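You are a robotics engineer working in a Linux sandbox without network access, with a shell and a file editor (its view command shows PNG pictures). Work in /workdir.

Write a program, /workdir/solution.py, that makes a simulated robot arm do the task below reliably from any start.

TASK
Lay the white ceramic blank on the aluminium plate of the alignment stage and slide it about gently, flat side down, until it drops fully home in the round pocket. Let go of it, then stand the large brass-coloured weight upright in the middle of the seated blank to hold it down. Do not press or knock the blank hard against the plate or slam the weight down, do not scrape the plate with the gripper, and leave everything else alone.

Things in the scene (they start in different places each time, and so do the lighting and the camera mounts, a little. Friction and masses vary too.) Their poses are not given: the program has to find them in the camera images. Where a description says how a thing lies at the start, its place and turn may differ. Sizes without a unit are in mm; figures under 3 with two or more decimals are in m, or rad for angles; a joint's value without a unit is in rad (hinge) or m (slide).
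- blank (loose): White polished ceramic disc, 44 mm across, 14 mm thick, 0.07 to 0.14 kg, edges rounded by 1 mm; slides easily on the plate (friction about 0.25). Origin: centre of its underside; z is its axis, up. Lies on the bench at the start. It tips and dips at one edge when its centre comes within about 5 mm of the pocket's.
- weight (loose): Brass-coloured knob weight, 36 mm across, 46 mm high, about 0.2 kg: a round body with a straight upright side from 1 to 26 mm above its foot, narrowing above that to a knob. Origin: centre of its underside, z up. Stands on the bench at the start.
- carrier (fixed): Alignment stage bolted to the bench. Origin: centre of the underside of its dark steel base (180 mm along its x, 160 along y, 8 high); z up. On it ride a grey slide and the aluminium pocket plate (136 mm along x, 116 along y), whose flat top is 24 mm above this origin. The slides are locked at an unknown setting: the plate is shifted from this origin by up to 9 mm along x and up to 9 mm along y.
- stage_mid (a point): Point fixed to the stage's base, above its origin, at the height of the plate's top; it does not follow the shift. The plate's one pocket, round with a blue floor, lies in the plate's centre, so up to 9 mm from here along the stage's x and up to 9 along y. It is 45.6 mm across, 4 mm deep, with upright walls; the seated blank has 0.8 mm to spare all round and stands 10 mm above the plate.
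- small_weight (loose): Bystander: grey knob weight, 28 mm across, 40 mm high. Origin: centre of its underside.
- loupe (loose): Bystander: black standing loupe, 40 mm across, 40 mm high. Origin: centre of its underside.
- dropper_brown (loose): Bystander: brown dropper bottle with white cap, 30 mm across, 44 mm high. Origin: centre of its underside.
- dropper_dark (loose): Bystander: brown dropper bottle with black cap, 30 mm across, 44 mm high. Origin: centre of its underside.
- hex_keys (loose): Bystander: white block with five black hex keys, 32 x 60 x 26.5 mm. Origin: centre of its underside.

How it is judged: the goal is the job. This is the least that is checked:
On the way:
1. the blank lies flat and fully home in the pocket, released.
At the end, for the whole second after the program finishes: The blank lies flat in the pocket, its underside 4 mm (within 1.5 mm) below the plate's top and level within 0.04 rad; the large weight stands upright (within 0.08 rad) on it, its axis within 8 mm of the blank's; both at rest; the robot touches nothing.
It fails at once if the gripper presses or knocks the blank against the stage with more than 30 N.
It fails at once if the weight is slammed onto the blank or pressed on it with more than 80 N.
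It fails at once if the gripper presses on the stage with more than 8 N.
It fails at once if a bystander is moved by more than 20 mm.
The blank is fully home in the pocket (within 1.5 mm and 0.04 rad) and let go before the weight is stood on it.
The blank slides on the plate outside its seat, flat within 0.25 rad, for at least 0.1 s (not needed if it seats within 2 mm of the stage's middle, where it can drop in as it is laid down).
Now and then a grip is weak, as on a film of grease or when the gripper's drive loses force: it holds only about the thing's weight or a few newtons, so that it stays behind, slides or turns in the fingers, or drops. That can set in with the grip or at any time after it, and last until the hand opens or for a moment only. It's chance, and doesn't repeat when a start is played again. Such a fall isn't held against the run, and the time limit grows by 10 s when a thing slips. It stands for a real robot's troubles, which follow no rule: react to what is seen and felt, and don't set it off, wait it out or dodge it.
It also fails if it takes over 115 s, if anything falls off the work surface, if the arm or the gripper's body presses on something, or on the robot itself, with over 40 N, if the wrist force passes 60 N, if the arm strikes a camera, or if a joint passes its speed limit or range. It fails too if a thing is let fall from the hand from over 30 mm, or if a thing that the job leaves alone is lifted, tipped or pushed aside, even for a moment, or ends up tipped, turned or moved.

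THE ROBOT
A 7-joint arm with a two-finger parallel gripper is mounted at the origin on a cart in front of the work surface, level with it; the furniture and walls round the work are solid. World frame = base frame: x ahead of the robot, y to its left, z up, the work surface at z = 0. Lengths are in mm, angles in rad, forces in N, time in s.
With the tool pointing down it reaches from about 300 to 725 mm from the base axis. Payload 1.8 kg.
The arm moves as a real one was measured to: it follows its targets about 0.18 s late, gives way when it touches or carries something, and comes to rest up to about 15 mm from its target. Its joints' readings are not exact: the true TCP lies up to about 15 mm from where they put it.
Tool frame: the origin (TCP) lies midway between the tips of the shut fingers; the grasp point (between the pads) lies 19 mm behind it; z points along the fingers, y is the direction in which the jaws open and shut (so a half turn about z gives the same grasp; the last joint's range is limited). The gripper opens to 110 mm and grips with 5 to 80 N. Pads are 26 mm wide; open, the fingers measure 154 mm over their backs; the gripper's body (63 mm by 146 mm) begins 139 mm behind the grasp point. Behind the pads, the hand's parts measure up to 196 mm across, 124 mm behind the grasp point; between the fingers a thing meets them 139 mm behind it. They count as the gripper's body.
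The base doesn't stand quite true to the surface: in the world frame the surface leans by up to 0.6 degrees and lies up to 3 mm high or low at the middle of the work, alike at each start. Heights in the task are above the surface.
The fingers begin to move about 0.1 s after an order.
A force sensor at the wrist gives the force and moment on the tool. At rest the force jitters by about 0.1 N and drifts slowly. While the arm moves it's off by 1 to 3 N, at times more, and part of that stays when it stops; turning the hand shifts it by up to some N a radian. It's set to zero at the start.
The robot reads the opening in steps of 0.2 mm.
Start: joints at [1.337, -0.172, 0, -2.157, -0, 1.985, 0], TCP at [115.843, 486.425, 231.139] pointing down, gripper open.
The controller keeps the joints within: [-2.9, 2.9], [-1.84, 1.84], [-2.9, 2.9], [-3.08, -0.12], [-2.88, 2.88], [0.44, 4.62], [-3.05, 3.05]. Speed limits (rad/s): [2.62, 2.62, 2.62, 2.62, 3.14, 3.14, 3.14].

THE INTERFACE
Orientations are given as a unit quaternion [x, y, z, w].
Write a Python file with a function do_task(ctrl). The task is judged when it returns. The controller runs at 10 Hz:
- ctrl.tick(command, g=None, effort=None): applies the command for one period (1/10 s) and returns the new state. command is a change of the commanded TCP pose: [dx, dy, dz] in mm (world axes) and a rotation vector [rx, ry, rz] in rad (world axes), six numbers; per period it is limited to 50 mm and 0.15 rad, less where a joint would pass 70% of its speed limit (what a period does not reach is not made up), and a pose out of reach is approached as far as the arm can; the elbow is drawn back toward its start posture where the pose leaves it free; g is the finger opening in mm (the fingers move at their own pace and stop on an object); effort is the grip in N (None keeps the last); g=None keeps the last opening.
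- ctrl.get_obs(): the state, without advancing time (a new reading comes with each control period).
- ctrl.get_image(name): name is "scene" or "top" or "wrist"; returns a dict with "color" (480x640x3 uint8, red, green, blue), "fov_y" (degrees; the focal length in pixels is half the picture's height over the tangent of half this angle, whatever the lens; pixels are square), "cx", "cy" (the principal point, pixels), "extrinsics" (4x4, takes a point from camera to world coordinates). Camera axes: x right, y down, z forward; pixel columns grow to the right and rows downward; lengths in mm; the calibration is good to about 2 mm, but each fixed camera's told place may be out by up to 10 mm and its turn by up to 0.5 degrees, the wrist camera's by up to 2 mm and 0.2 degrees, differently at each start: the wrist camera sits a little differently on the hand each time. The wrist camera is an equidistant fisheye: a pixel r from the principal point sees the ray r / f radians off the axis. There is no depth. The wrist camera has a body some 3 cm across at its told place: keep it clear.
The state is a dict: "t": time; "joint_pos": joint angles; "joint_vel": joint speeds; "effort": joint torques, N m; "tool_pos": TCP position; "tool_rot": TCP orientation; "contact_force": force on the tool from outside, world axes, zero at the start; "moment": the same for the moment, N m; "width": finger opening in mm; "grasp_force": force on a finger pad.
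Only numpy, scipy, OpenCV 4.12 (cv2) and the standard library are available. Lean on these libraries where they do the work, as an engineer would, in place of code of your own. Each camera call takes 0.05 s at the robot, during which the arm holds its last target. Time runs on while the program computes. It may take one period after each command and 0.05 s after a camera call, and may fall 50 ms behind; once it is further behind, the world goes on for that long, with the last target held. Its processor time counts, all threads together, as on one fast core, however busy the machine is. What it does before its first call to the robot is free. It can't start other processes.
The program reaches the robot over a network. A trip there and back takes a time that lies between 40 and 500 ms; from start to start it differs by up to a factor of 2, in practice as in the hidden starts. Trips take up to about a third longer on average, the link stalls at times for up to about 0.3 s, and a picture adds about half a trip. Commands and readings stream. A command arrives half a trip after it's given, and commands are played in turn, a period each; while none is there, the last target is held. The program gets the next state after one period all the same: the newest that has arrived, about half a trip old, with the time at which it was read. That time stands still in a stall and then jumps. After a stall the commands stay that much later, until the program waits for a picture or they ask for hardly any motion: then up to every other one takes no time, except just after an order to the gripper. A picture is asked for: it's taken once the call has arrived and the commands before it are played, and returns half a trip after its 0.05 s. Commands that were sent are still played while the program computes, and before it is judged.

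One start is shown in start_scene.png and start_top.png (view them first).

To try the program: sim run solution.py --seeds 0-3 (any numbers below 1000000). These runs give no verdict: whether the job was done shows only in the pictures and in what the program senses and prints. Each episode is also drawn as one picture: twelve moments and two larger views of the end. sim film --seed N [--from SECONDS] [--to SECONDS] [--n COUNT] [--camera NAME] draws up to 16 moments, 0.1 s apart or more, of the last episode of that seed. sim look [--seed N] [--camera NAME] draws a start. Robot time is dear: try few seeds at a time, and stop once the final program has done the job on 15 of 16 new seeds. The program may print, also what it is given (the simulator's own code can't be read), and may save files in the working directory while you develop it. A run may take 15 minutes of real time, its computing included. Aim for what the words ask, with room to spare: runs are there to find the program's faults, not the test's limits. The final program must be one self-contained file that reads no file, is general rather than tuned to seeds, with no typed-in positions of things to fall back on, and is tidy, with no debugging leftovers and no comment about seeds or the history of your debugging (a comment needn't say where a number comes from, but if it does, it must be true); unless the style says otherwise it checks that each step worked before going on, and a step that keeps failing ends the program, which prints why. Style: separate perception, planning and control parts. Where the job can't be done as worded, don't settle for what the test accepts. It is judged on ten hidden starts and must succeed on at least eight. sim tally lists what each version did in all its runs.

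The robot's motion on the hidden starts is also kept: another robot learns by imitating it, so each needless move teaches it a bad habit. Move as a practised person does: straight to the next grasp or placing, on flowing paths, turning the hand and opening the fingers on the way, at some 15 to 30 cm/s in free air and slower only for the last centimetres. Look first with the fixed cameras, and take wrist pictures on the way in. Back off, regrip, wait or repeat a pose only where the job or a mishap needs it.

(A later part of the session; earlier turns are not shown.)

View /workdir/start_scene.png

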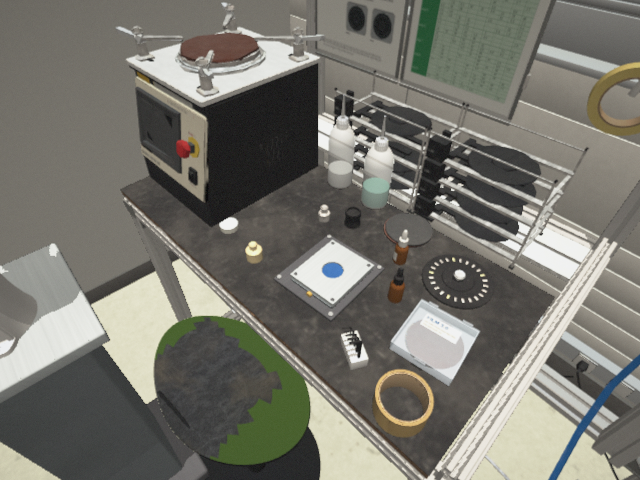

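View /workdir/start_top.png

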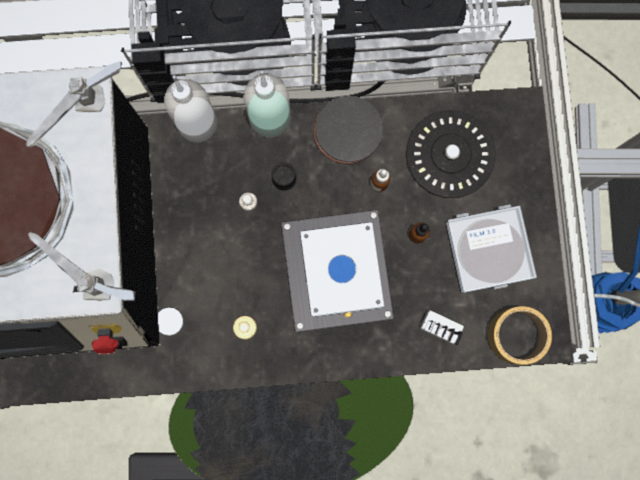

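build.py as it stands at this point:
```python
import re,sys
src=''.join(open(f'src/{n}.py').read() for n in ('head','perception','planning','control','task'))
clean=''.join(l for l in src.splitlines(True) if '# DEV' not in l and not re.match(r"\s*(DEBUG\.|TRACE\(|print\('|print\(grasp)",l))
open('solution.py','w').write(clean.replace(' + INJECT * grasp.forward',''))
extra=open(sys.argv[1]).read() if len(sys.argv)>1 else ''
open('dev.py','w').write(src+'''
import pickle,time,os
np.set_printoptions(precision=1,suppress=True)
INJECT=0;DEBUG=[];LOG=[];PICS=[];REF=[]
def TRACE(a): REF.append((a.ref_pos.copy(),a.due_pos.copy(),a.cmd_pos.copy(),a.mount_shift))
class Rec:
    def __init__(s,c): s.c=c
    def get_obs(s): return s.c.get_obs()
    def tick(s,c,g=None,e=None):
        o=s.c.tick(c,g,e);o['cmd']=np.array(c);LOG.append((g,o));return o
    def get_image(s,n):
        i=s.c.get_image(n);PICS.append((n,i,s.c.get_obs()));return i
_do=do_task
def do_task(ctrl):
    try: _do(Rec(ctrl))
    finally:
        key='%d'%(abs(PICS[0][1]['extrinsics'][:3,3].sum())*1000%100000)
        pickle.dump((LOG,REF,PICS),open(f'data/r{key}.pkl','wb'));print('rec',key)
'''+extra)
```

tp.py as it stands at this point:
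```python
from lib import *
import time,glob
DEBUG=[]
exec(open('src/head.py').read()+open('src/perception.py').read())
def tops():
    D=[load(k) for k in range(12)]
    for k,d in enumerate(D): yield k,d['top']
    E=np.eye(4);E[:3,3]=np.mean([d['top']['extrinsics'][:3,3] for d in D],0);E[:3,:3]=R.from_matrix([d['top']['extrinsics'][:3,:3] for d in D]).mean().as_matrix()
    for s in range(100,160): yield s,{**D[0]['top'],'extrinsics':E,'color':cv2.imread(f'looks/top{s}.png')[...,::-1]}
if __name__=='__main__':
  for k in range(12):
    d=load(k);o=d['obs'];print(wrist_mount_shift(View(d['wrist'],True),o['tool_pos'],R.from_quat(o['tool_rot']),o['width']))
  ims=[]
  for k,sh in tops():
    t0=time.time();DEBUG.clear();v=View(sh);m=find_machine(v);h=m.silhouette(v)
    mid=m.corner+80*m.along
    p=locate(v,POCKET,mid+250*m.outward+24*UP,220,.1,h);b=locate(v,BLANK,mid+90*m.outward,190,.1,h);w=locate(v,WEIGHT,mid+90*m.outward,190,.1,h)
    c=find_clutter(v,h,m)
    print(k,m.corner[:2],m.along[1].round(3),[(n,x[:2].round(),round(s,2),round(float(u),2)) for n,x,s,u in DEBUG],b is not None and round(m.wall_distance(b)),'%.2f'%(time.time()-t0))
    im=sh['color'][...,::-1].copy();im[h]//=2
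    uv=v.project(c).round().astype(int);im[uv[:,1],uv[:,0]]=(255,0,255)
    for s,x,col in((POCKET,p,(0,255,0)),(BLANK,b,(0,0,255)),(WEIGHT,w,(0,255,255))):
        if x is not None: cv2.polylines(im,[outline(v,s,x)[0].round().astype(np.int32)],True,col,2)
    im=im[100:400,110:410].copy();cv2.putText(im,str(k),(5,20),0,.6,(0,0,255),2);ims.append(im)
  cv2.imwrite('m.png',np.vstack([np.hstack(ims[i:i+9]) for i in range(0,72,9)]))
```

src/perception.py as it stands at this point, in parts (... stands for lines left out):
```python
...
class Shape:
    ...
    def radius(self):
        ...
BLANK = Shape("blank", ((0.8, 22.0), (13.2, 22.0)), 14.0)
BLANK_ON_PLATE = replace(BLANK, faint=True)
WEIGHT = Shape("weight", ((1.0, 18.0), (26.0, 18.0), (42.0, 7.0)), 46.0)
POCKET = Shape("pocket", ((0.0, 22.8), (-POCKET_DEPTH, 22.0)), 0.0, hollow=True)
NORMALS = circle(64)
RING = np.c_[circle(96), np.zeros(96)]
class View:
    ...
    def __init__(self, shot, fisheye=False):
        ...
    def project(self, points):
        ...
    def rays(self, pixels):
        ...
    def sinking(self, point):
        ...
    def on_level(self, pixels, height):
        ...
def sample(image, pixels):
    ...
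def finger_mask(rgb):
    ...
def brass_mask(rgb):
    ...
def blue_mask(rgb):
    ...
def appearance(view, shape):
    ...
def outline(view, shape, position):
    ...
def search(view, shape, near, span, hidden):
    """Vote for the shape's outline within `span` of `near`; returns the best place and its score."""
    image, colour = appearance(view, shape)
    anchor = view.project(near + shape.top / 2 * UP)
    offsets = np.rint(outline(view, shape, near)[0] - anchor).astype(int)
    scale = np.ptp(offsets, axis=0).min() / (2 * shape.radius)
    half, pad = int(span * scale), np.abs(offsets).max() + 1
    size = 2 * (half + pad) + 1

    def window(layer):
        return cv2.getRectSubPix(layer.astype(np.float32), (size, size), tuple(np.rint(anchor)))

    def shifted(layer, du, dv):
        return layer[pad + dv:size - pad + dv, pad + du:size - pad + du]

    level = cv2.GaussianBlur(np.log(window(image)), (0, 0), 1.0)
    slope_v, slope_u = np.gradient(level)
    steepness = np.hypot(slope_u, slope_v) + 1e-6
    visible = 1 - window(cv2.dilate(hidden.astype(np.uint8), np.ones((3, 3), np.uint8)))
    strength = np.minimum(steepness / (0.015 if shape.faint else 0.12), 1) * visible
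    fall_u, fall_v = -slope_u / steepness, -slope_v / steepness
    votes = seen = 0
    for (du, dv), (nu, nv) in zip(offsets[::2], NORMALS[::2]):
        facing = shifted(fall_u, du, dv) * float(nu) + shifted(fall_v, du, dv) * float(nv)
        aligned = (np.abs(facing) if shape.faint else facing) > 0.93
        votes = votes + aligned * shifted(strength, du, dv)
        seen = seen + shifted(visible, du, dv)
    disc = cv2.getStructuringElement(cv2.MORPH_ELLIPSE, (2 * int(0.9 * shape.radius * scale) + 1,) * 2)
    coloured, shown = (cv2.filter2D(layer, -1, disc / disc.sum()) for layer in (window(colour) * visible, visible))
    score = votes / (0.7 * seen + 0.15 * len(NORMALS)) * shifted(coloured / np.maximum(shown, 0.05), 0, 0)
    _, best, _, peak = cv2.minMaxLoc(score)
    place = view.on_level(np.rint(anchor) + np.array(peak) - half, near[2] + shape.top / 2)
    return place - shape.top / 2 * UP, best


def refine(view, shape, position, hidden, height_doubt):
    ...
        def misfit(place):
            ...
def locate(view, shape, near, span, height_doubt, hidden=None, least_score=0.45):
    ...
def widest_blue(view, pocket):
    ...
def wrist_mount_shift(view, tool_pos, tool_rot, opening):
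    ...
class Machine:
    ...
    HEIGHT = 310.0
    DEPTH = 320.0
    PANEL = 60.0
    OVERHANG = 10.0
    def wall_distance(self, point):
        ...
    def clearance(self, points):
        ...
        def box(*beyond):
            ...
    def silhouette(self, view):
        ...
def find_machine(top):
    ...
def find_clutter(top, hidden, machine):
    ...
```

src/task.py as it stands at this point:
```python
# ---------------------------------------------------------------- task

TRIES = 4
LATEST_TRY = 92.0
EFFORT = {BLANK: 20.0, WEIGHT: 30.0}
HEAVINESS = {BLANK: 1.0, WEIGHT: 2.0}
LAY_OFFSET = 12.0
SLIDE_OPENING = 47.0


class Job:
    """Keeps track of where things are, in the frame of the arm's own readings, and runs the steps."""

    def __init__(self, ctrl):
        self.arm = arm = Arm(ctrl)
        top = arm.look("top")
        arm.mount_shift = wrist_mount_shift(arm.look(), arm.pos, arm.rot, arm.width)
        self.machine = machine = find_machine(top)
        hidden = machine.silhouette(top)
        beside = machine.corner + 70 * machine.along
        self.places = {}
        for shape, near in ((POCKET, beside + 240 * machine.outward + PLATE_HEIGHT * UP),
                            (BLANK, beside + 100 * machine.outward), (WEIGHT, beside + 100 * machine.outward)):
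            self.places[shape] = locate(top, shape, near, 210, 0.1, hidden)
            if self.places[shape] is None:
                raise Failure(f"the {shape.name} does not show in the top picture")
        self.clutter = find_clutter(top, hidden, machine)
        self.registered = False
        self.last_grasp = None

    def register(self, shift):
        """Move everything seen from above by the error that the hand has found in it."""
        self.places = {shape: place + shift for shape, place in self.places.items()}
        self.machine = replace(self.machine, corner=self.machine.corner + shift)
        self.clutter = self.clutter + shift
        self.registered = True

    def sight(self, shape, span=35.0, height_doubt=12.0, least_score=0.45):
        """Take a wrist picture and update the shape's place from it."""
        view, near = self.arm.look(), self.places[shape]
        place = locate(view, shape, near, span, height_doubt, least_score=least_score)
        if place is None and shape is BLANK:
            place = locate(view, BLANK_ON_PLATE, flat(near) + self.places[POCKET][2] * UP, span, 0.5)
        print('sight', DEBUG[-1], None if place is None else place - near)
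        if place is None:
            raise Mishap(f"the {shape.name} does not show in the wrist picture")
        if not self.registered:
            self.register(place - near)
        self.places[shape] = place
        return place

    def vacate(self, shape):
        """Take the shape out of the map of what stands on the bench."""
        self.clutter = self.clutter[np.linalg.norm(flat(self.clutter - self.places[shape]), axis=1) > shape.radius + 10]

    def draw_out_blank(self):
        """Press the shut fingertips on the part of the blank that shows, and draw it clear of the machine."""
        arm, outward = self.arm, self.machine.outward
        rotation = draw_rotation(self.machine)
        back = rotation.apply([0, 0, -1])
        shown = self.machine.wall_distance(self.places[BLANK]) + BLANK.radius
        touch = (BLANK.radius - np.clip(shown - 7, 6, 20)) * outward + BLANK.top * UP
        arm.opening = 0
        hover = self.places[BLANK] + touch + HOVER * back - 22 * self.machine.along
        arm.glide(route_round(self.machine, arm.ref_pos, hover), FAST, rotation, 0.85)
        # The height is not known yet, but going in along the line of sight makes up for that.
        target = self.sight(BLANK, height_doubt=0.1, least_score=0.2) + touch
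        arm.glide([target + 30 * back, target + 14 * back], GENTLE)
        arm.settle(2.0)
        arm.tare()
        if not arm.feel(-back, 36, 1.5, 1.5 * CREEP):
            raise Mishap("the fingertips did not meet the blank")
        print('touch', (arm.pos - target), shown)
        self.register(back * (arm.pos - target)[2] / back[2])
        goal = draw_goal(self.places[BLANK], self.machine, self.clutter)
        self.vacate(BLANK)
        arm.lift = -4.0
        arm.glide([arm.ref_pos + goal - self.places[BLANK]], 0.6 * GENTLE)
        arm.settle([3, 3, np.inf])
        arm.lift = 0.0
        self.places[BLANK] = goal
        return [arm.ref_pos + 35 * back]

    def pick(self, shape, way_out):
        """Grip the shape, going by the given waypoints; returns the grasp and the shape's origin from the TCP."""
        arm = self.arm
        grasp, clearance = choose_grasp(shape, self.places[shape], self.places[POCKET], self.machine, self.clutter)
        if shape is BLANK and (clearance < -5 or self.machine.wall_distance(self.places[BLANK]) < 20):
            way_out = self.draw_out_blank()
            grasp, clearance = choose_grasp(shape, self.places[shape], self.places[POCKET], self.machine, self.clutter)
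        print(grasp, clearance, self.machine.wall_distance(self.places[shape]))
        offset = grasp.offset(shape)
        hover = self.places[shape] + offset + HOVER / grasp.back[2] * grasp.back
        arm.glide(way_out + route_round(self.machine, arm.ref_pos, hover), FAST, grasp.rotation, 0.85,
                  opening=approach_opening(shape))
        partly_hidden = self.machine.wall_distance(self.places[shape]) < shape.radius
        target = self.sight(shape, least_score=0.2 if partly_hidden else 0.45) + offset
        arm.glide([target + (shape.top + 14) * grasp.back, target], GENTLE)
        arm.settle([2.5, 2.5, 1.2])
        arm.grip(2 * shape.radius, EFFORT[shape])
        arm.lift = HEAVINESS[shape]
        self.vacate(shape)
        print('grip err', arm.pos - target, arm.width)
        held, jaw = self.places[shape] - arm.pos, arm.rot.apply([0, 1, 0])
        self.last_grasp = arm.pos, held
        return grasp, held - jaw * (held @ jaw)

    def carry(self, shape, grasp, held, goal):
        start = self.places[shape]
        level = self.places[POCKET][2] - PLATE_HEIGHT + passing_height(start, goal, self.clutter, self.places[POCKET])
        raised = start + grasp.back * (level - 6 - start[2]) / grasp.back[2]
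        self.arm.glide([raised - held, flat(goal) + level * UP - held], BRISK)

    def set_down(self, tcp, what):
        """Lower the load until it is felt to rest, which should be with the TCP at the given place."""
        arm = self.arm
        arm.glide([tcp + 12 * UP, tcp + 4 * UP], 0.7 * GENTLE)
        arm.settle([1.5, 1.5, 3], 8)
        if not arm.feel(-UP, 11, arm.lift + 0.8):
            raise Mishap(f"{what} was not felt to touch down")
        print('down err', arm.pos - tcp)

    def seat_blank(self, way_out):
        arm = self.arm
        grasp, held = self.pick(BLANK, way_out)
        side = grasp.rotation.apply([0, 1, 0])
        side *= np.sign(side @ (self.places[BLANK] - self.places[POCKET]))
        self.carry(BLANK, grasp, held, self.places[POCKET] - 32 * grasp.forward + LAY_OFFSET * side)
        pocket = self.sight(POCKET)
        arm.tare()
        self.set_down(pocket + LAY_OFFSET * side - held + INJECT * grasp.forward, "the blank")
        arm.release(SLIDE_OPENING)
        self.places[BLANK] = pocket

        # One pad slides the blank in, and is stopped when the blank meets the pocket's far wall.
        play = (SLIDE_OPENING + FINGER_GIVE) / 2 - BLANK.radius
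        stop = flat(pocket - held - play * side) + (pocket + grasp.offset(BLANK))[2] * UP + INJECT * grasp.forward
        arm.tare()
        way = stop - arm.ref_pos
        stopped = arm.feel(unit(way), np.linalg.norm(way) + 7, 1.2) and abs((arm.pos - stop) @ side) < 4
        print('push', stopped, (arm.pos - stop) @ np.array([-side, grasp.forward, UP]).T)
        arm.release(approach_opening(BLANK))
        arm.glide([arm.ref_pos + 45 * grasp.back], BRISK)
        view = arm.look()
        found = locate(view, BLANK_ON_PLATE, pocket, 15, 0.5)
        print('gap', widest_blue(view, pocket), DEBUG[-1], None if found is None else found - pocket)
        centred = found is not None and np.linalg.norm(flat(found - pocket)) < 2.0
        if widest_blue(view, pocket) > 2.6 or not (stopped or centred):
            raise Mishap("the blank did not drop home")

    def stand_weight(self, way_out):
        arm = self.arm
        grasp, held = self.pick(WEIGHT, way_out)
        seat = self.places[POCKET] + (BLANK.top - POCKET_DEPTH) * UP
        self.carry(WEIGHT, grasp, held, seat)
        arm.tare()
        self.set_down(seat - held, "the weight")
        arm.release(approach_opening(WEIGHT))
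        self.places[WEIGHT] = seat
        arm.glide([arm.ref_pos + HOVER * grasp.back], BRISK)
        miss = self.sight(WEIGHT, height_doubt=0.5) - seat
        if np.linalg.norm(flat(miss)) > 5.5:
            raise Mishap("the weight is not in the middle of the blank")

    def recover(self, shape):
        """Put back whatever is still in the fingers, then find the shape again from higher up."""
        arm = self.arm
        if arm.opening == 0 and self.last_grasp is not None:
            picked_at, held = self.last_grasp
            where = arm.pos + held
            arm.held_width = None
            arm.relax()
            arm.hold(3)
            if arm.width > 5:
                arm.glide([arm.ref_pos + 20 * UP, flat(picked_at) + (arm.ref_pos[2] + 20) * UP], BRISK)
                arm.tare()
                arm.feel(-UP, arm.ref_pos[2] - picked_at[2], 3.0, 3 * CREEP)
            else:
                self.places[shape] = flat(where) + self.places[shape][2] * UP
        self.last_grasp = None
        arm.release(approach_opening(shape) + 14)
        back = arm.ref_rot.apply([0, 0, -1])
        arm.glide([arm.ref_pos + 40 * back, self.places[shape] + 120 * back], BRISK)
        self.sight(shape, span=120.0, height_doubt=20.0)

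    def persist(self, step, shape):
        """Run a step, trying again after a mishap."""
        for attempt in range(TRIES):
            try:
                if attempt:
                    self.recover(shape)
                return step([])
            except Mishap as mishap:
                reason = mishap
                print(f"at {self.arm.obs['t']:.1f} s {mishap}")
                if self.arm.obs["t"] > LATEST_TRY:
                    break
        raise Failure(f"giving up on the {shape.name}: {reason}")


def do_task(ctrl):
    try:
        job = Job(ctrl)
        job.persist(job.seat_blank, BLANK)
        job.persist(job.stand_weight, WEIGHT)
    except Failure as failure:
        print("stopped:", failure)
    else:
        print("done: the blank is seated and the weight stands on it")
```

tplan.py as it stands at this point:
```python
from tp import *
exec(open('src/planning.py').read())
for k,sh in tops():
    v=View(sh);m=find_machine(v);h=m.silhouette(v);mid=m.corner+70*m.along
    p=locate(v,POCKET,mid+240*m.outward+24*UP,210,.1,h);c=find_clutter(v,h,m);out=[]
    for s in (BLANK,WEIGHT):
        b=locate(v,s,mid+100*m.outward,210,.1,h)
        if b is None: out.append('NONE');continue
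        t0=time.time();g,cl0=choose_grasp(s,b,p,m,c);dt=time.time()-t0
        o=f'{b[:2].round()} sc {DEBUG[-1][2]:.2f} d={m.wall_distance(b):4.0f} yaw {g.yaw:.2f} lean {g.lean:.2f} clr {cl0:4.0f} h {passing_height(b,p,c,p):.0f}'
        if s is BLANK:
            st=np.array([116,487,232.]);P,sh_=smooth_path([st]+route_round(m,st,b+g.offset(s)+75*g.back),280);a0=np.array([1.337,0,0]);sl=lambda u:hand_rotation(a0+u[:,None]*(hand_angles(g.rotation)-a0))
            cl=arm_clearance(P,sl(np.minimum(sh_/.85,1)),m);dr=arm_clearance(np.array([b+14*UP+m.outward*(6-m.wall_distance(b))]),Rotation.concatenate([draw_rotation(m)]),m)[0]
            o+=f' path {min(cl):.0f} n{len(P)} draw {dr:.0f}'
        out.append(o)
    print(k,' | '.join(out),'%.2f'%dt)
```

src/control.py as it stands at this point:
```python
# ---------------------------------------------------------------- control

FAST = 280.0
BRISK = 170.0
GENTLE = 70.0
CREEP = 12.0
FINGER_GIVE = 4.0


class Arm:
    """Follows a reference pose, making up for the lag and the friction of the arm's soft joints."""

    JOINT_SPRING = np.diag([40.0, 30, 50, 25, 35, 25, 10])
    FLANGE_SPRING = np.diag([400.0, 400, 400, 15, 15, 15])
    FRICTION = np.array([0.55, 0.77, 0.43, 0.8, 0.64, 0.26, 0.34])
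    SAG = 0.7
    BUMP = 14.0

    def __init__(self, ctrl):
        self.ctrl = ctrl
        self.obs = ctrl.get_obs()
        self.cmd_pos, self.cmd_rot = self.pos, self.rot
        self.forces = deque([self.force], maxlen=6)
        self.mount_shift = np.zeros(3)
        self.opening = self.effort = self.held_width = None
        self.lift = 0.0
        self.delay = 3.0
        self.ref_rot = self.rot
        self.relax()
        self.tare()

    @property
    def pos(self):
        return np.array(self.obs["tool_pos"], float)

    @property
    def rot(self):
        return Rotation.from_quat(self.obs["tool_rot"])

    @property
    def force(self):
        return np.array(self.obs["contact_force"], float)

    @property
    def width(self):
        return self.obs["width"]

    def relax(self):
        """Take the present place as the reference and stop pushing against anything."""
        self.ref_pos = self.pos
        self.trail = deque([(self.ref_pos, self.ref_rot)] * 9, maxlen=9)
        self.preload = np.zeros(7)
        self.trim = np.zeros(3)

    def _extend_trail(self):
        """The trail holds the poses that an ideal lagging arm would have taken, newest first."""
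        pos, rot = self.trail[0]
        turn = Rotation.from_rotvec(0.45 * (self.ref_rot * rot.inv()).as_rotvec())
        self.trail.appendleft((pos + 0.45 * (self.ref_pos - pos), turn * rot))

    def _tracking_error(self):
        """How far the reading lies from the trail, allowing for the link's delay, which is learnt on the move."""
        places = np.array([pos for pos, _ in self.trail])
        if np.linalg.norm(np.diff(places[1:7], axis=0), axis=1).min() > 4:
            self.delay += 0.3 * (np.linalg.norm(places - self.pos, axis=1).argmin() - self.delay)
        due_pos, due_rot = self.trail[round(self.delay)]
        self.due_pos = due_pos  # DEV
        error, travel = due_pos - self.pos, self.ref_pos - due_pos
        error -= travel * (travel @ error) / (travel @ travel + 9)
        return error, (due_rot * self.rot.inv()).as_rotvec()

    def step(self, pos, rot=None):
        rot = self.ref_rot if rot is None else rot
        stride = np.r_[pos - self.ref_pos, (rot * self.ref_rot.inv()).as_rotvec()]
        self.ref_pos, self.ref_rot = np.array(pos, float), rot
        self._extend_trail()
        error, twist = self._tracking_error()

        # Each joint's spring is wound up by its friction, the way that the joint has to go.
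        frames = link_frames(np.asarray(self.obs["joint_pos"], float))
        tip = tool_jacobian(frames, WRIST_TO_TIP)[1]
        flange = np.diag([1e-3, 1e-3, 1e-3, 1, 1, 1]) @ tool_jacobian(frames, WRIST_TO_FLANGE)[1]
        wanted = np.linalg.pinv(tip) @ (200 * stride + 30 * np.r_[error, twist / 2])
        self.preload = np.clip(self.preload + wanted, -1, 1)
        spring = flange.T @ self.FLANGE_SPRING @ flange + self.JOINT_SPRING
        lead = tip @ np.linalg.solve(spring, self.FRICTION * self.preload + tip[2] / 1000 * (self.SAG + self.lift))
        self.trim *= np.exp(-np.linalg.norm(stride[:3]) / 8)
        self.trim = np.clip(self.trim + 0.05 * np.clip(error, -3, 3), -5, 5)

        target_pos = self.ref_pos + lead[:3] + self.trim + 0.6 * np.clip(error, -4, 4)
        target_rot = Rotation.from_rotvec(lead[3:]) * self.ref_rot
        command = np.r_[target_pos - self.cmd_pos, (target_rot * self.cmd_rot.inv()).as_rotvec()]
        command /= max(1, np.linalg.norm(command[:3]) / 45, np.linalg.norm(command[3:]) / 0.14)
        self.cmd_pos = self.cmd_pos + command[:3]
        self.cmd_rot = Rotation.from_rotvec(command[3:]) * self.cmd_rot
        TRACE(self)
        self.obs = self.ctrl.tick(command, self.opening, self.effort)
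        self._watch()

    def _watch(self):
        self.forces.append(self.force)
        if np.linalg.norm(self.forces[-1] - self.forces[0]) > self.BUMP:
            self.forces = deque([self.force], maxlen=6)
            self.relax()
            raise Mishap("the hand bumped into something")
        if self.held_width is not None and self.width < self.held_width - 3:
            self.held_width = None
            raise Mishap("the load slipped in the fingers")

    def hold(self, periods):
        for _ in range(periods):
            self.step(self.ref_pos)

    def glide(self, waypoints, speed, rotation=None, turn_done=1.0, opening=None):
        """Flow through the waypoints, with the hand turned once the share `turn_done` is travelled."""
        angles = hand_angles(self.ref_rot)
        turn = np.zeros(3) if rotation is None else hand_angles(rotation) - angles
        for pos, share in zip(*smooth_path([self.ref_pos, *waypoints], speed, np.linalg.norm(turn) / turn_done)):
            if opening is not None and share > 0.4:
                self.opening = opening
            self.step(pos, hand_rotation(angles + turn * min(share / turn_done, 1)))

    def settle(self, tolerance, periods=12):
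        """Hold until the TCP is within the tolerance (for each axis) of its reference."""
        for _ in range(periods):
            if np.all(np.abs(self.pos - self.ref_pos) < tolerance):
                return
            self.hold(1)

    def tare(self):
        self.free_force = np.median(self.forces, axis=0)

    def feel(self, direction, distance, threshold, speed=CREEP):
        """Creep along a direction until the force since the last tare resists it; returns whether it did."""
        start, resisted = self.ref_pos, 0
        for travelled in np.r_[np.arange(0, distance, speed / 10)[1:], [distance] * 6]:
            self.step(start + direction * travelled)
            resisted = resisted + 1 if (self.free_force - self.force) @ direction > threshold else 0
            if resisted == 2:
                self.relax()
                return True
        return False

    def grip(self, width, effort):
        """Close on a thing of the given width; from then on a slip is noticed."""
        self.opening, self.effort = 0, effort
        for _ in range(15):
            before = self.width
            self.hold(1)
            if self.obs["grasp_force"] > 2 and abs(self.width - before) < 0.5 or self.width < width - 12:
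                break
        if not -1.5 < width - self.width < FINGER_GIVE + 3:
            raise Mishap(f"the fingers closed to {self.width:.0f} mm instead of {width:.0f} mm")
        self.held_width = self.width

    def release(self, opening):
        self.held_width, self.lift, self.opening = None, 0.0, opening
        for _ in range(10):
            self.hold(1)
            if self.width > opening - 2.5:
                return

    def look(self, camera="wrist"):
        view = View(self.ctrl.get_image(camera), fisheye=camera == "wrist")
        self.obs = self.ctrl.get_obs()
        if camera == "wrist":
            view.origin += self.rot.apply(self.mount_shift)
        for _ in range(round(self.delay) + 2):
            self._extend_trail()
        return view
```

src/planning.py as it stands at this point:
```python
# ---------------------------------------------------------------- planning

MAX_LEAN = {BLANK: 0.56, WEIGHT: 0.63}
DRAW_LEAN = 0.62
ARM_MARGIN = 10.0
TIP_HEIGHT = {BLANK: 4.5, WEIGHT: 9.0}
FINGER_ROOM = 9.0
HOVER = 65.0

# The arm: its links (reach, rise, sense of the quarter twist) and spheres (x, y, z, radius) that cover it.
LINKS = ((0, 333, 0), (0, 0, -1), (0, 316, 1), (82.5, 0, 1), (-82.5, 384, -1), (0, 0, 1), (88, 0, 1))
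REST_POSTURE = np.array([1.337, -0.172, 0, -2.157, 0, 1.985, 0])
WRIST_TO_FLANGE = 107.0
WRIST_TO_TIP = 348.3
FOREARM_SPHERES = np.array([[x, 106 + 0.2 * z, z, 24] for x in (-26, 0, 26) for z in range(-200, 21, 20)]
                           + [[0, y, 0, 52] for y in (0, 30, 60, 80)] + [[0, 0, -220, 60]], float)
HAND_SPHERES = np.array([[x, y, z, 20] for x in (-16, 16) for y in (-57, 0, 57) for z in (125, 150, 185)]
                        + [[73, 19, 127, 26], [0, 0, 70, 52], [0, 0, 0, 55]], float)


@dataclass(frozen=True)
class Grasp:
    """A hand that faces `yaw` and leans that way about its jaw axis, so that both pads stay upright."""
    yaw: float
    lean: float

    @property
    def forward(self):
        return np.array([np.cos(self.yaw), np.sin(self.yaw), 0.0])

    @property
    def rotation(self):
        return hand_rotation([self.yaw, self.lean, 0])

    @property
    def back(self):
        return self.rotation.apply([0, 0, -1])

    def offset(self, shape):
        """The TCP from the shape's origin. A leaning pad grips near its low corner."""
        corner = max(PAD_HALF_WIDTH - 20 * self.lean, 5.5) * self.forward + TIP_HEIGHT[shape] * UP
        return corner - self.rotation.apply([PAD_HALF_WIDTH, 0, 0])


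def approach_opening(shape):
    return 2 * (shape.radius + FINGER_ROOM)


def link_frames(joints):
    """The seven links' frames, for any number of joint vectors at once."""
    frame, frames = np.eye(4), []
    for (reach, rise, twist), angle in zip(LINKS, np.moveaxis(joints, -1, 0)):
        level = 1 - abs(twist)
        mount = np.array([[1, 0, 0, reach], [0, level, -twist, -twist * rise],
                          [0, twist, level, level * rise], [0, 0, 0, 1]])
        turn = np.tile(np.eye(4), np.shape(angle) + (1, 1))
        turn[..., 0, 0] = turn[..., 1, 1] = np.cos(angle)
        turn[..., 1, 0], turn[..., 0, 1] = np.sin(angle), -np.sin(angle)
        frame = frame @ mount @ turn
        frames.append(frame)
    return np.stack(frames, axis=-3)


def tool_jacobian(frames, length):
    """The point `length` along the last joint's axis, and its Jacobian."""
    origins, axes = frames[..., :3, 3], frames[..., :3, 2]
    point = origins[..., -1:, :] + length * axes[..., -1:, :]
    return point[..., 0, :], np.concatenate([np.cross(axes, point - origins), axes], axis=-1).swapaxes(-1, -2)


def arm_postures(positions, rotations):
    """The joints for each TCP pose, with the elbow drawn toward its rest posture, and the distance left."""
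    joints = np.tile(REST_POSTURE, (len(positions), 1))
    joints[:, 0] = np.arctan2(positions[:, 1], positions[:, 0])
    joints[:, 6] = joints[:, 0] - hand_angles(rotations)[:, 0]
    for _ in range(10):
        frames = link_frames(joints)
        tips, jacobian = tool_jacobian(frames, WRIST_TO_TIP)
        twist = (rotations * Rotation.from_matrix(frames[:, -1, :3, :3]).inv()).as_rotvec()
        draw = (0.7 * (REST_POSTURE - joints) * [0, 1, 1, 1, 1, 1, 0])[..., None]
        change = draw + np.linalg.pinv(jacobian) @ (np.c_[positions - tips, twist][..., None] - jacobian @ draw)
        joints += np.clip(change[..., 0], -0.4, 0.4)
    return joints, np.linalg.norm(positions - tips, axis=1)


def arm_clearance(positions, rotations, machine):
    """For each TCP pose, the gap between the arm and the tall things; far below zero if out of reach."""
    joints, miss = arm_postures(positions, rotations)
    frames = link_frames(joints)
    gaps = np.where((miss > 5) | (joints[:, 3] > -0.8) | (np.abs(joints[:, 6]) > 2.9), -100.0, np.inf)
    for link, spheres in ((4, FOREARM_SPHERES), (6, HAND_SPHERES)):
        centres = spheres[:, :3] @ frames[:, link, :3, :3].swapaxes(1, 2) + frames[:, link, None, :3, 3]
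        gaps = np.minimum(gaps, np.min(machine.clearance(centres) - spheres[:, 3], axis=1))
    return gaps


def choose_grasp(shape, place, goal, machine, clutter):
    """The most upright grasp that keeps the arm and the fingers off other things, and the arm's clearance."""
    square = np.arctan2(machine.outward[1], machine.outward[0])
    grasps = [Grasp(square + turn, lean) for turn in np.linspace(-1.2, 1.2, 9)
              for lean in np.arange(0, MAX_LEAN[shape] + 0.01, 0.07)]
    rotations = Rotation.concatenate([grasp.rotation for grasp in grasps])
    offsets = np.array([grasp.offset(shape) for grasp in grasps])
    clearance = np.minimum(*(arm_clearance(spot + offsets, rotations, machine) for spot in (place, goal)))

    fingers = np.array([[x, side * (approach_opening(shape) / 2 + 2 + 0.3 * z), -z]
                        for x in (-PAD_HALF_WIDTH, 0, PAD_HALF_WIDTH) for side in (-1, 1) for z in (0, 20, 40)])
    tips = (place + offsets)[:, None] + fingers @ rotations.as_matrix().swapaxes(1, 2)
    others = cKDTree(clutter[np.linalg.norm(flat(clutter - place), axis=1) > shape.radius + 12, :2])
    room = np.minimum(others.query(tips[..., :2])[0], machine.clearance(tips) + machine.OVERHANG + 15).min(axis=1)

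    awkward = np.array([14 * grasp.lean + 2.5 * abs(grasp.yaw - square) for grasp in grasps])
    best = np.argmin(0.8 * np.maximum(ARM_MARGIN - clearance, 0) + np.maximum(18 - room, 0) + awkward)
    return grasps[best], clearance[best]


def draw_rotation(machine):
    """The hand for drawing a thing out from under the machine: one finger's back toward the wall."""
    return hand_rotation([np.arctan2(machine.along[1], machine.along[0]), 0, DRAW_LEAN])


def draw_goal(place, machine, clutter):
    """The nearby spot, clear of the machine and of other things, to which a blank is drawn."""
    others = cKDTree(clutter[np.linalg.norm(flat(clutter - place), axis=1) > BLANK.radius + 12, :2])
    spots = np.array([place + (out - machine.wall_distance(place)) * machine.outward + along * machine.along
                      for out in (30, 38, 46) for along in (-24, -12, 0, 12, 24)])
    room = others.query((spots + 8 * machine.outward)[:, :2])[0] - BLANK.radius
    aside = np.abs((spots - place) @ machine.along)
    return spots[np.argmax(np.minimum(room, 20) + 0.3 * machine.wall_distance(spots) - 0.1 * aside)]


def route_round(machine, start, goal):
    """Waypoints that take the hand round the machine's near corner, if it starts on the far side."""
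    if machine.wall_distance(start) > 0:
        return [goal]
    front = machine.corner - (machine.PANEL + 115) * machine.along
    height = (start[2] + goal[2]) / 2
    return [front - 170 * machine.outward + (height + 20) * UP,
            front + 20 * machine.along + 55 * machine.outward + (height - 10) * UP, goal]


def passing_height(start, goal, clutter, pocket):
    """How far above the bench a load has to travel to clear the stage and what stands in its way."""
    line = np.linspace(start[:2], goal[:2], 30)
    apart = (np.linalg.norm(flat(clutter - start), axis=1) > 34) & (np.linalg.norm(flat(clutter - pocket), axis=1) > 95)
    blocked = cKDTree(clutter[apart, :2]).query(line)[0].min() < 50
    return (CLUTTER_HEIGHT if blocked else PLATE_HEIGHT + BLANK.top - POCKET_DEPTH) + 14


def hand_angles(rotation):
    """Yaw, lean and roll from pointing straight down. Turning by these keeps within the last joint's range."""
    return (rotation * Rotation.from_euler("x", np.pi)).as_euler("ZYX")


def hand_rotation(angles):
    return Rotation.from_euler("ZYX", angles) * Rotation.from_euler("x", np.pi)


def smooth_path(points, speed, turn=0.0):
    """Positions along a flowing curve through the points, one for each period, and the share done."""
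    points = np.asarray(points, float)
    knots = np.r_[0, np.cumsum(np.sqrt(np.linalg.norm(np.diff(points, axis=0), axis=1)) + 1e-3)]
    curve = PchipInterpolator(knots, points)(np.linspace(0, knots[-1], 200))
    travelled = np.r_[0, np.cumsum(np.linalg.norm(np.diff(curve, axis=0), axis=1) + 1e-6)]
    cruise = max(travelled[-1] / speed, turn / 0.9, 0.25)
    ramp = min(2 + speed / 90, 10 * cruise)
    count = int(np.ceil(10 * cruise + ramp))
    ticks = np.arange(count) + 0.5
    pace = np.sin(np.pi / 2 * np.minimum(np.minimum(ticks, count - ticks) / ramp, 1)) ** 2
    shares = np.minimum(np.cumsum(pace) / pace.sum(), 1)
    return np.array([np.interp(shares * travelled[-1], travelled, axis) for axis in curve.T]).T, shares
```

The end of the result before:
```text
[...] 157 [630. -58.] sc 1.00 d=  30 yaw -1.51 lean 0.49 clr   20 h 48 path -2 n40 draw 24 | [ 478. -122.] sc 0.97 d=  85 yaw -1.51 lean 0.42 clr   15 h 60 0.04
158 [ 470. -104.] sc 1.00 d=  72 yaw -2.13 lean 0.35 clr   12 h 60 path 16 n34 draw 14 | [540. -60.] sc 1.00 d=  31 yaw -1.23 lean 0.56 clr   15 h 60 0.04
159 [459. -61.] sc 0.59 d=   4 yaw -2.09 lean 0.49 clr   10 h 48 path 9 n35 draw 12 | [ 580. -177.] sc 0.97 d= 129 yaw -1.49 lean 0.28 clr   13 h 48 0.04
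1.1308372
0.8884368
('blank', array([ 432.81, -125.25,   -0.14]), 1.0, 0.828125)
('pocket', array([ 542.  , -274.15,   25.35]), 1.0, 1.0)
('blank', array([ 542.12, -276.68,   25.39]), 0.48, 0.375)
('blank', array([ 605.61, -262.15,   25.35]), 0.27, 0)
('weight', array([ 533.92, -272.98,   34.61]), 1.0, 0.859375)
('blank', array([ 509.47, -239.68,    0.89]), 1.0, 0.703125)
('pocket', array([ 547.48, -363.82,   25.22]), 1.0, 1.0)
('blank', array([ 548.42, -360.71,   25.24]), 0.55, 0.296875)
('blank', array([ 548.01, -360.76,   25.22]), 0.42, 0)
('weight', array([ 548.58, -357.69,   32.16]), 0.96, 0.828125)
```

```bash
cd /workdir; python3 - <<'E'
s=open('src/perception.py').read()
s=s.replace('''    offsets = np.rint(outline(view, shape, near)[0] - anchor).astype(int)
''','''    pixels, normals = outline(view, shape, near)[0], NORMALS
    if shape.faint:
        # The near edge of the top face is often the clearest of all.
        nearside = NORMALS @ unit(view.sinking(near)) > 0.3
        pixels = np.vstack([pixels, outline(view, replace(shape, hollow=True), near)[0][nearside]])
        normals = np.vstack([normals, NORMALS[nearside]])
    offsets = np.rint(pixels - anchor).astype(int)
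''').replace("zip(offsets[::2], NORMALS[::2])","zip(offsets[::2], normals[::2])")
open('src/perception.py','w').write(s)
s=open('src/task.py').read()
s=s.replace("""        centred = found is not None and np.linalg.norm(flat(found - pocket)) < 2.0
        if widest_blue(view, pocket) > 2.6 or not (stopped or centred):""","""        if widest_blue(view, pocket) > 2.6:""").replace("pocket, 15, 0.5)","pocket, 15, 0.5)  # DEV").replace("span, 0.5)","span, 0.5, least_score=0.35)")
open('src/task.py','w').write(s)
E
cat > tpath.py <<'E'
from tp import *
exec(open('src/planning.py').read())
m=find_machine(View(load(3)['top']))
for b,g in (([530,-100,0],Grasp(-1.5,.56)),([647,-60,0],Grasp(-1.5,.56)),([470,-120,0],Grasp(-2.1,.35))):
  st=np.array([116,487,232.]);P,u=smooth_path([st]+route_round(m,st,b+g.offset(BLANK)+65/g.back[2]*g.back),280)
  a0=np.array([1.337,0,0]);sl=lambda u:hand_rotation(a0+u[:,None]*(hand_angles(g.rotation)-a0))
  print(np.c_[P,arm_clearance(P,sl(np.minimum(u/.85,1)),m)][14::2].round().T)
E
python3 tpath.py
```

```text
[[ 274.  292.  305.  312.  317.  323.  341.  391.  443.  494.  527.  533.]
 [ 190.  139.   87.   33.  -21.  -75. -121. -130. -134. -135. -136. -136.]
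 [ 187.  179.  172.  166.  161.  156.  142.  122.  104.   88.   78.   76.]
 [  42.   28.    6.   -5.   -8.   25.   85.  111.  100.   95.   93.   92.]]
[[ 275.  293.  305.  312.  317.  323.  344.  396.  450.  504.  557.  610.  644.  650.]
 [ 189.  137.   85.   30.  -24.  -78. -120. -119. -116. -113. -108. -101.  -97.  -96.]
 [ 186.  179.  172.  166.  161.  155.  141.  126.  114.  103.   93.   83.   77.   76.]
 [  45.   29.   17.    2.   -6.   12.   53.   74.   77.   83.   83.   84.   75.   69.]]
[[ 277.  294.  306.  313.  319.  325.  353.  401.  444.  461.]
 [ 184.  131.   77.   22.  -33.  -88. -125. -133. -135. -135.]
 [ 185.  177.  170.  164.  159.  153.  133.  106.   83.   74.]
 [  53.   29.   17.   19.   32.   76.  118.  100.   74.   55.]]
```

```bash
cd /workdir; python3 - <<'E'
s=open('src/control.py').read()
a=s.index("    def glide");b=s.index("    def settle")
s=s[:a]+'''    def glide(self, waypoints, speed, rotation=None, opening=None, lean_from=0.0):
        """Flow through the waypoints, turning the hand and setting the fingers on the way.

        The hand starts to lean once the share `lean_from` of the way is done.
        """
        angles = hand_angles(self.ref_rot)
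        turn = np.zeros(3) if rotation is None else hand_angles(rotation) - angles
        starts = np.array([0, lean_from, lean_from])
        for pos, share in zip(*smooth_path([self.ref_pos, *waypoints], speed, np.linalg.norm(turn))):
            if opening is not None and share > 0.4:
                self.opening = opening
            self.step(pos, hand_rotation(angles + turn * np.clip((share - starts) / (0.95 - starts), 0, 1)))

'''+s[b:]
open('src/control.py','w').write(s)
s=open('src/planning.py').read()
a=s.index("def route_round");b=s.index("def passing_height")
s=s[:a]+'''def route_round(machine, start, goal):
    """Waypoints that take the hand from the machine's far side round its near corner."""
    front = machine.corner - (machine.PANEL + 115) * machine.along
    height = (start[2] + goal[2]) / 2
    return [front - 170 * machine.outward + (height + 20) * UP,
            front + 20 * machine.along + 60 * machine.outward + (height - 10) * UP, goal]


'''+s[b:]
open('src/planning.py','w').write(s)
s=open('src/task.py').read()
s=s.replace('''    def draw_out_blank''','''    def fly(self, hover, rotation, opening, way_out=()):
        arm = self.arm
        if self.machine.wall_distance(arm.ref_pos) < -100:
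            arm.glide(route_round(self.machine, arm.ref_pos, hover), FAST, rotation, opening, lean_from=0.5)
        else:
            arm.glide([*way_out, hover], FAST, rotation, opening)

    def draw_out_blank''')
s=s.replace("        arm.opening = 0\n        hover","        hover").replace("arm.glide(route_round(self.machine, arm.ref_pos, hover), FAST, rotation, 0.85)","self.fly(hover, rotation, 0)")
s=s.replace("""        arm.glide(way_out + route_round(self.machine, arm.ref_pos, hover), FAST, grasp.rotation, 0.85,
                  opening=approach_opening(shape))""","        self.fly(hover, grasp.rotation, approach_opening(shape), way_out)")
s=s.replace('''def pick(self, shape, way_out):
        """Grip the shape, going by the given waypoints; returns the grasp and the shape's origin from the TCP."""
        arm = self.arm
''','''def pick(self, shape):
        """Grip the shape; returns the grasp and the shape's origin from the TCP."""
        arm, way_out = self.arm, ()
''').replace("(self, way_out)","(self)").replace("(BLANK, way_out)","(BLANK)").replace("(WEIGHT, way_out)","(WEIGHT)").replace("step([])","step()")
open('src/task.py','w').write(s)
E
cat > tpath.py <<'E'
from tp import *
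exec(open('src/planning.py').read())
m=find_machine(View(load(3)['top']))
def chk(P,u,r0,r1,lf):
  a0=hand_angles(r0);st=np.array([0,lf,lf]);return arm_clearance(P,hand_rotation(a0+np.clip((u[:,None]-st)/(.95-st),0,1)*(hand_angles(r1)-a0)),m).round()
for b,r in (([530,-100,0],Grasp(-1.5,.56).rotation),([647,-60,0],Grasp(-1.5,.56).rotation),([470,-120,0],Grasp(-2.1,.35).rotation),([444,-118,0],Grasp(-1.5,0).rotation),([690,-190,0],Grasp(-1.5,0.14).rotation),([500,-50,14],draw_rotation(m)),([650,-40,14],draw_rotation(m)),([450,-55,14],draw_rotation(m))):
  st=np.array([116,487,232.]);P,u=smooth_path([st]+route_round(m,st,b+r.apply([0,0,-72])),280)
  print(chk(P,u,Grasp(1.337,0).rotation,r,.5)[14:])
print('after draw')
for x in (460,530,590,660):
  b=np.array([x,0,0.]);b+=m.outward*(40-m.wall_distance(b));r0=draw_rotation(m);g,c=choose_grasp(BLANK,b,np.array([550,-300,24]),m,np.zeros((1,3)));st=b+14*UP+8*m.outward
  P,u=smooth_path([st,st+r0.apply([0,0,-35]),b+g.offset(BLANK)+65/g.back[2]*g.back],280,1.6);print(g,c.round(),chk(P,u,r0,g.rotation,0))
print('to weight')
for p,w in (([580,-205,24],[540,-80,0]),([650,-190,24],[478,-122,0]),([480,-220,24],[700,-83,0]),([500,-350,24],[467,-67,0]),([600,-230,24],[424,-78,0])):
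  p=np.array(p,float);w=np.array(w,float);g0,_=choose_grasp(BLANK,p,p,m,np.zeros((1,3)));g,c=choose_grasp(WEIGHT,w,p,m,np.zeros((1,3)))
  P,u=smooth_path([p+g0.offset(BLANK)+45*g0.back,w+g.offset(WEIGHT)+65/g.back[2]*g.back],280,.5);print(g,c.round(),chk(P,u,g0.rotation,g.rotation,0))
  P,u=smooth_path(np.array([w,w+42*g.back/g.back[2],p+24*UP])+g.offset(WEIGHT),170);print('   ',chk(P,u,g.rotation,g.rotation,0))
E
python3 tpath.py; python3 build.py; sim run dev.py --seeds 0-3
```

```text
[79. 72. 67. 62. 55. 47. 36. 26. 18. 12. 12. 31. 48. 63. 68. 64. 70. 82. 91. 90. 89. 88. 88.]
[78. 71. 65. 59. 56. 53. 49. 42. 37. 29. 21. 23. 28. 24. 33. 43. 40. 40. 48. 59. 68. 75. 78. 77. 71. 66. 65.]
[ 88.  78.  65.  53.  41.  32.  26.  22.  21.  22.  30.  50.  78.  93. 105. 102.  92.  72.  59.  54.  54.]
[84. 78. 73. 65. 56. 49. 44. 39. 35. 32. 29. 37. 30. 18. 20. 26. 24. 14. 10. 10.]
[82. 75. 69. 64. 59. 56. 54. 52. 50. 45. 39. 32. 31. 33. 33. 42. 41. 47. 32. 25. 22. 30. 41. 50. 55. 58. 57. 52. 51.]
[71. 64. 58. 54. 47. 42. 40. 38. 32. 38. 63. 78. 79. 70. 67. 71. 76. 78. 73. 69. 67. 67.]
[68. 61. 55. 50. 47. 46. 44. 41. 41. 36. 43. 64. 67. 48. 39. 44. 50. 56. 62. 67. 71. 75. 75. 72. 64. 59. 58.]
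[71. 64. 58. 50. 44. 40. 39. 33. 31. 53. 74. 85. 84. 80. 79. 81. 75. 71. 69. 69.]
after draw
Grasp(yaw=np.float64(-2.1003260797528616), lean=np.float64(0.42000000000000004)) 18.0 [55. 54. 51. 46. 39. 31. 26. 23. 23. 25. 27. 28. 31. 34. 38. 42. 47. 51. 56. 60. 60. 60. 60.]
Grasp(yaw=np.float64(-1.5003260797528617), lean=np.float64(0.56)) 18.0 [49. 48. 44. 37. 29. 22. 16. 10.  7.  6.  7. 10. 15. 21. 29. 38. 48. 58. 69. 76. 77. 77. 77.]
Grasp(yaw=np.float64(-1.2003260797528617), lean=np.float64(0.42000000000000004)) 11.0 [51. 50. 47. 41. 34. 28. 22. 19. 17. 18. 18. 19. 22. 26. 29. 32. 37. 42. 49. 53. 53. 53. 53.]
Grasp(yaw=np.float64(-1.5003260797528617), lean=np.float64(0.42000000000000004)) 17.0 [26. 28. 32. 39. 42. 39. 35. 33. 33. 34. 31. 28. 27. 27. 30. 34. 39. 46. 53. 56. 57. 57. 57.]
to weight
Grasp(yaw=np.float64(-1.5003260797528617), lean=np.float64(0.56)) 19.0 [56. 57. 60. 65. 70. 75. 79. 82. 82. 80. 80.]
    [ 19.  21.  27.  38.  52.  67.  81.  94. 106. 118. 129. 136. 139. 139.]
Grasp(yaw=np.float64(-2.1003260797528616), lean=np.float64(0.35000000000000003)) 11.0 [29. 30. 32. 33. 25. 16. 16. 22. 36. 47. 51. 51.]
    [11. 14. 19. 29. 33. 24. 17. 13. 14. 18. 22. 29. 35. 42. 48. 53. 55. 55.]
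Grasp(yaw=np.float64(-1.5003260797528617), lean=np.float64(0.42000000000000004)) 13.0 [22. 19. 13. 10. 15. 25. 38. 50. 61. 70. 61. 45. 37. 34. 33.]
    [ 13.  13.  13.  14.  19.  31.  44.  59.  70.  72.  73.  75.  78.  81.  85.  89.  94.  99. 105. 110. 112. 112.]
Grasp(yaw=np.float64(-1.5003260797528617), lean=np.float64(0.6300000000000001)) 28.0 [100. 100.  99.  99. 100. 102. 103. 103. 103. 101. 100.  93.  88.  88.]
    [ 29.  30.  34.  44.  58.  74.  90. 105. 120. 134. 149. 162. 176. 189. 201. 213. 224. 235. 234. 233. 232. 232. 232.]
Grasp(yaw=np.float64(-1.5003260797528617), lean=np.float64(0.21000000000000002)) 14.0 [55. 52. 45. 33. 18.  8.  7. 13. 21. 35. 39. 32. 28. 28.]
    [14. 14. 15. 19. 30. 31. 22. 16.  8. -2. -7. -4.  4. 16. 28. 41. 51. 59. 62. 62.]
seed 0: ran (30.59 s, 0.22 s of it while the program computed)
  peaks (forces smoothed over 0.04 s; joint_speed as a share of its limit): {'wrist_N': 3.29, 'joint_speed': 0.45}
  printed:
    Grasp(yaw=np.float64(-1.5003260797528617), lean=np.float64(0.0)) 6.932778069574162 71.12636986531555
    sight ('blank', array([ 434.2, -125.1,   -2.5]), 1.0, 0.546875) [-9.6 -6.9 -2.5]
    grip err [-0.5 -2.1 -1.2] 40.095
    sight ('pocket', array([ 543.3, -274.3,   25.3]), 1.0, 1.0) [-1.5 -0.8  3.8]
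    down err [ 1.4  0.2 -3.3]
    push True [ 1.6 -0.7  0.9]
    gap 1.0483825 ('blank', array([ 543.4, -275.8,   24.5]), 0.71, 0.390625) [ 0.1 -1.5 -0.8]
    Grasp(yaw=np.float64(-0.6003260797528616), lean=np.float64(0.21000000000000002)) 15.449580778232303 135.5387754086983
    sight ('weight', array([ 677.5, -177.7,    5. ]), 1.0, 0.859375) [-2.4 -5.3  7.5]
    grip err [0.9 0.6 1.2] 32.01
    down err [ 0.1 -0.1  3.2]
    sight ('weight', array([ 540.4, -274.5,   34.6]), 1.0, 0.859375) [-2.9 -0.2 -0.7]
    done: the blank is seated and the weight stands on it
    rec 10895
seed 1: ran (48.68 s, 0.31 s of it while the program computed)
  peaks (forces smoothed over 0.04 s; joint_speed as a share of its limit): {'wrist_N': 4.62, 'joint_speed': 0.53}
  printed:
    sight ('blank', array([594.9, -51.3,   0. ]), 0.58, 0.578125) [ -0.6 -21.2   0. ]
    touch [3.4 3.8 0.4] 25.830452820511354
    Grasp(yaw=np.float64(-1.1926928601226157), lean=np.float64(0.42000000000000004)) 15.069911112703203 46.000000000000014
    sight ('blank', array([588.1, -95.5,   2.6]), 1.0, 0.890625) [ 1.8 -1.   2.2]
    grip err [3.  1.7 0.5] 38.940000000000005
    sight ('pocket', array([ 579.7, -224.3,   27.8]), 1.0, 1.0) [ 0.7 -0.6  3.3]
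    at 19.9 s the blank was not felt to touch down
    sight ('blank', array([589.4, -95.4,   1.7]), 1.0, 0.875) [ 1.4  0.  -0.8]
    Grasp(yaw=np.float64(-1.1926928601226157), lean=np.float64(0.42000000000000004)) 16.409000256477157 47.15772807316921
    sight ('blank', array([590.1, -95.6,   2.3]), 1.0, 0.890625) [ 0.6 -0.2  0.5]
    grip err [ 1.3 -1.3 -0.3] 38.940000000000005
    sight ('pocket', array([ 579.7, -224.5,   27.8]), 1.0, 1.0) [-0.  -0.1  0.1]
    down err [ 0.2 -0.3 -1.8]
    push False [3.9 0.8 1.7]
    gap 0.39238995 ('blank', array([ 579.1, -219.6,   17.7]), 0.82, 0.734375) [ -0.6   4.9 -10.1]
    Grasp(yaw=np.float64(-1.4926928601226157), lean=np.float64(0.35000000000000003)) 10.545042259874947 58.45633189371828
    sight ('weight', array([ 690.4, -102.5,    5.7]), 0.87, 0.78125) [ 2.1 -3.4  5.3]
    grip err [ 0.5 -0.2  0.7] 31.515
    down err [-0.1 -0.6  1.4]
    sight ('weight', array([ 577.8, -222.8,   36.3]), 0.89, 0.796875) [-1.8  1.7 -1.5]
    done: the blank is seated and the weight stands on it
    rec 88888
seed 2: ran (32.57 s, 0.3 s of it while the program computed)
  peaks (forces smoothed over 0.04 s; joint_speed as a share of its limit): {'wrist_N': 3.33, 'joint_speed': 0.4}
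  printed:
    Grasp(yaw=np.float64(-1.4951064136751375), lean=np.float64(0.07)) 8.846096993498236 190.03194076179844
    sight ('blank', array([ 509.7, -239.6,    1.1]), 1.0, 0.71875) [-13.   -9.8   1.1]
    grip err [ 2.1  0.3 -1.3] 39.93
    sight ('pocket', array([ 547.6, -363.8,   25.4]), 1.0, 1.0) [-1.6  0.1  0.3]
    down err [ 0.8  1.4 -0.5]
    push True [ 1.1 -0.4  0.8]
    gap 1.0689394 ('blank', array([ 547.9, -368.1,   25.3]), 0.77, 0.328125) [ 0.3 -4.3 -0. ]
    Grasp(yaw=np.float64(-1.4951064136751375), lean=np.float64(0.49000000000000005)) 28.30126700040759 75.98840357106094
    sight ('weight', array([ 507.3, -129.7,    4.6]), 0.77, 0.734375) [-1.5 -4.4  3.5]
    grip err [ 0.2 -0.8  0.9] 31.515
    down err [-1.4  0.6  2.5]
    sight ('weight', array([ 545.6, -358. ,   32. ]), 0.92, 0.75) [-2.   5.9 -3.3]
    at 25.4 s the weight is not in the middle of the blank
    sight ('weight', array([ 545.3, -357. ,   30. ]), 0.88, 0.703125) [-0.3  0.9 -2.1]
    Grasp(yaw=np.float64(-1.4951064136751375), lean=np.float64(0.0)) 85.24568557339055 309.7660170731956
    sight ('weight', array([ 552.2, -367.1,   30. ]), 0.26, 0) None
    at 28.4 s the weight does not show in the wrist picture
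    sight ('weight', array([ 549. , -368.6,   30. ]), 0.04, 0) None
    at 29.7 s the weight does not show in the wrist picture
    sight ('weight', array([ 550.2, -370.2,   30. ]), 0.06, 0) None
    at 31.2 s the weight does not show in the wrist picture
    stopped: giving up on the weight: the weight does not show in the wrist picture
    rec 2262
seed 3: ran (60.84 s, 0.44 s of it while the program computed)
  peaks (forces smoothed over 0.04 s; joint_speed as a share of its limit): {'wrist_N': 3.27, 'joint_speed': 0.45}
  printed:
    Grasp(yaw=np.float64(-1.492095680318138), lean=np.float64(0.35000000000000003)) 17.632884974962273 73.55891811728756
    sight ('blank', array([ 632.1, -113.8,    1.4]), 0.99, 0.875) [-6.3 -1.2  1.4]
    grip err [ 0.3  0.1 -1.1] 39.765
    sight ('pocket', array([ 498.3, -295.8,   26.4]), 1.0, 1.0) [-2.   2.3  0.9]
    at 13.3 s the blank was not felt to touch down
    sight ('blank', array([ 629.3, -115.4,    1. ]), 0.99, 0.859375) [-2.7 -1.6 -0.4]
    Grasp(yaw=np.float64(-1.492095680318138), lean=np.float64(0.35000000000000003)) 17.887297845244277 74.92703684743427
    sight ('blank', array([ 629.8, -115. ,    0.8]), 0.99, 0.875) [ 0.5  0.4 -0.2]
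    grip err [ 0.1 -1.   0.4] 39.434999999999995
    sight ('pocket', array([ 498.3, -295.8,   26. ]), 1.0, 1.0) [-0.  -0.  -0.4]
    at 28.5 s the blank was not felt to touch down
    sight ('blank', array([ 627.3, -114.5,    0.7]), 0.98, 0.859375) [-2.5  0.5 -0.1]
    Grasp(yaw=np.float64(-1.492095680318138), lean=np.float64(0.35000000000000003)) 17.003308728258375 73.86473328278637
    sight ('blank', array([ 627.8, -114.3,    0.8]), 0.99, 0.890625) [0.5 0.2 0.1]
    grip err [ 0.2 -0.9  0.5] 39.269999999999996
    sight ('pocket', array([ 498.4, -295.8,   26.1]), 1.0, 1.0) [ 0.1 -0.1  0.2]
    down err [ 0.7  0.2 -1.7]
    push False [3.4 1.  2. ]
    gap 1.1628835 ('blank', array([ 497.1, -293.3,   18. ]), 0.71, 0.625) [-1.3  2.6 -8.1]
    Grasp(yaw=np.float64(-2.392095680318138), lean=np.float64(0.28)) 13.54663898864532 22.61744414673063
    sight ('weight', array([420.8, -74.6,   5.3]), 0.92, 0.796875) [3.3 5.1 3.9]
    grip err [ 1.4 -0.1  0.7] 31.515
    down err [2.8 1.2 2.6]
    sight ('weight', array([ 501.9, -292.9,   34.9]), 0.92, 0.84375) [ 3.6  2.9 -1.3]
    done: the blank is seated and the weight stands on it
    rec 11038
seed 0 drawn, picture: /workdir/pics/film_23_0.png
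seed 1 drawn, picture: /workdir/pics/film_23_1.png
seed 2 drawn, picture: /workdir/pics/film_23_2.png
seed 3 drawn, picture: /workdir/pics/film_23_3.png
4 run
```

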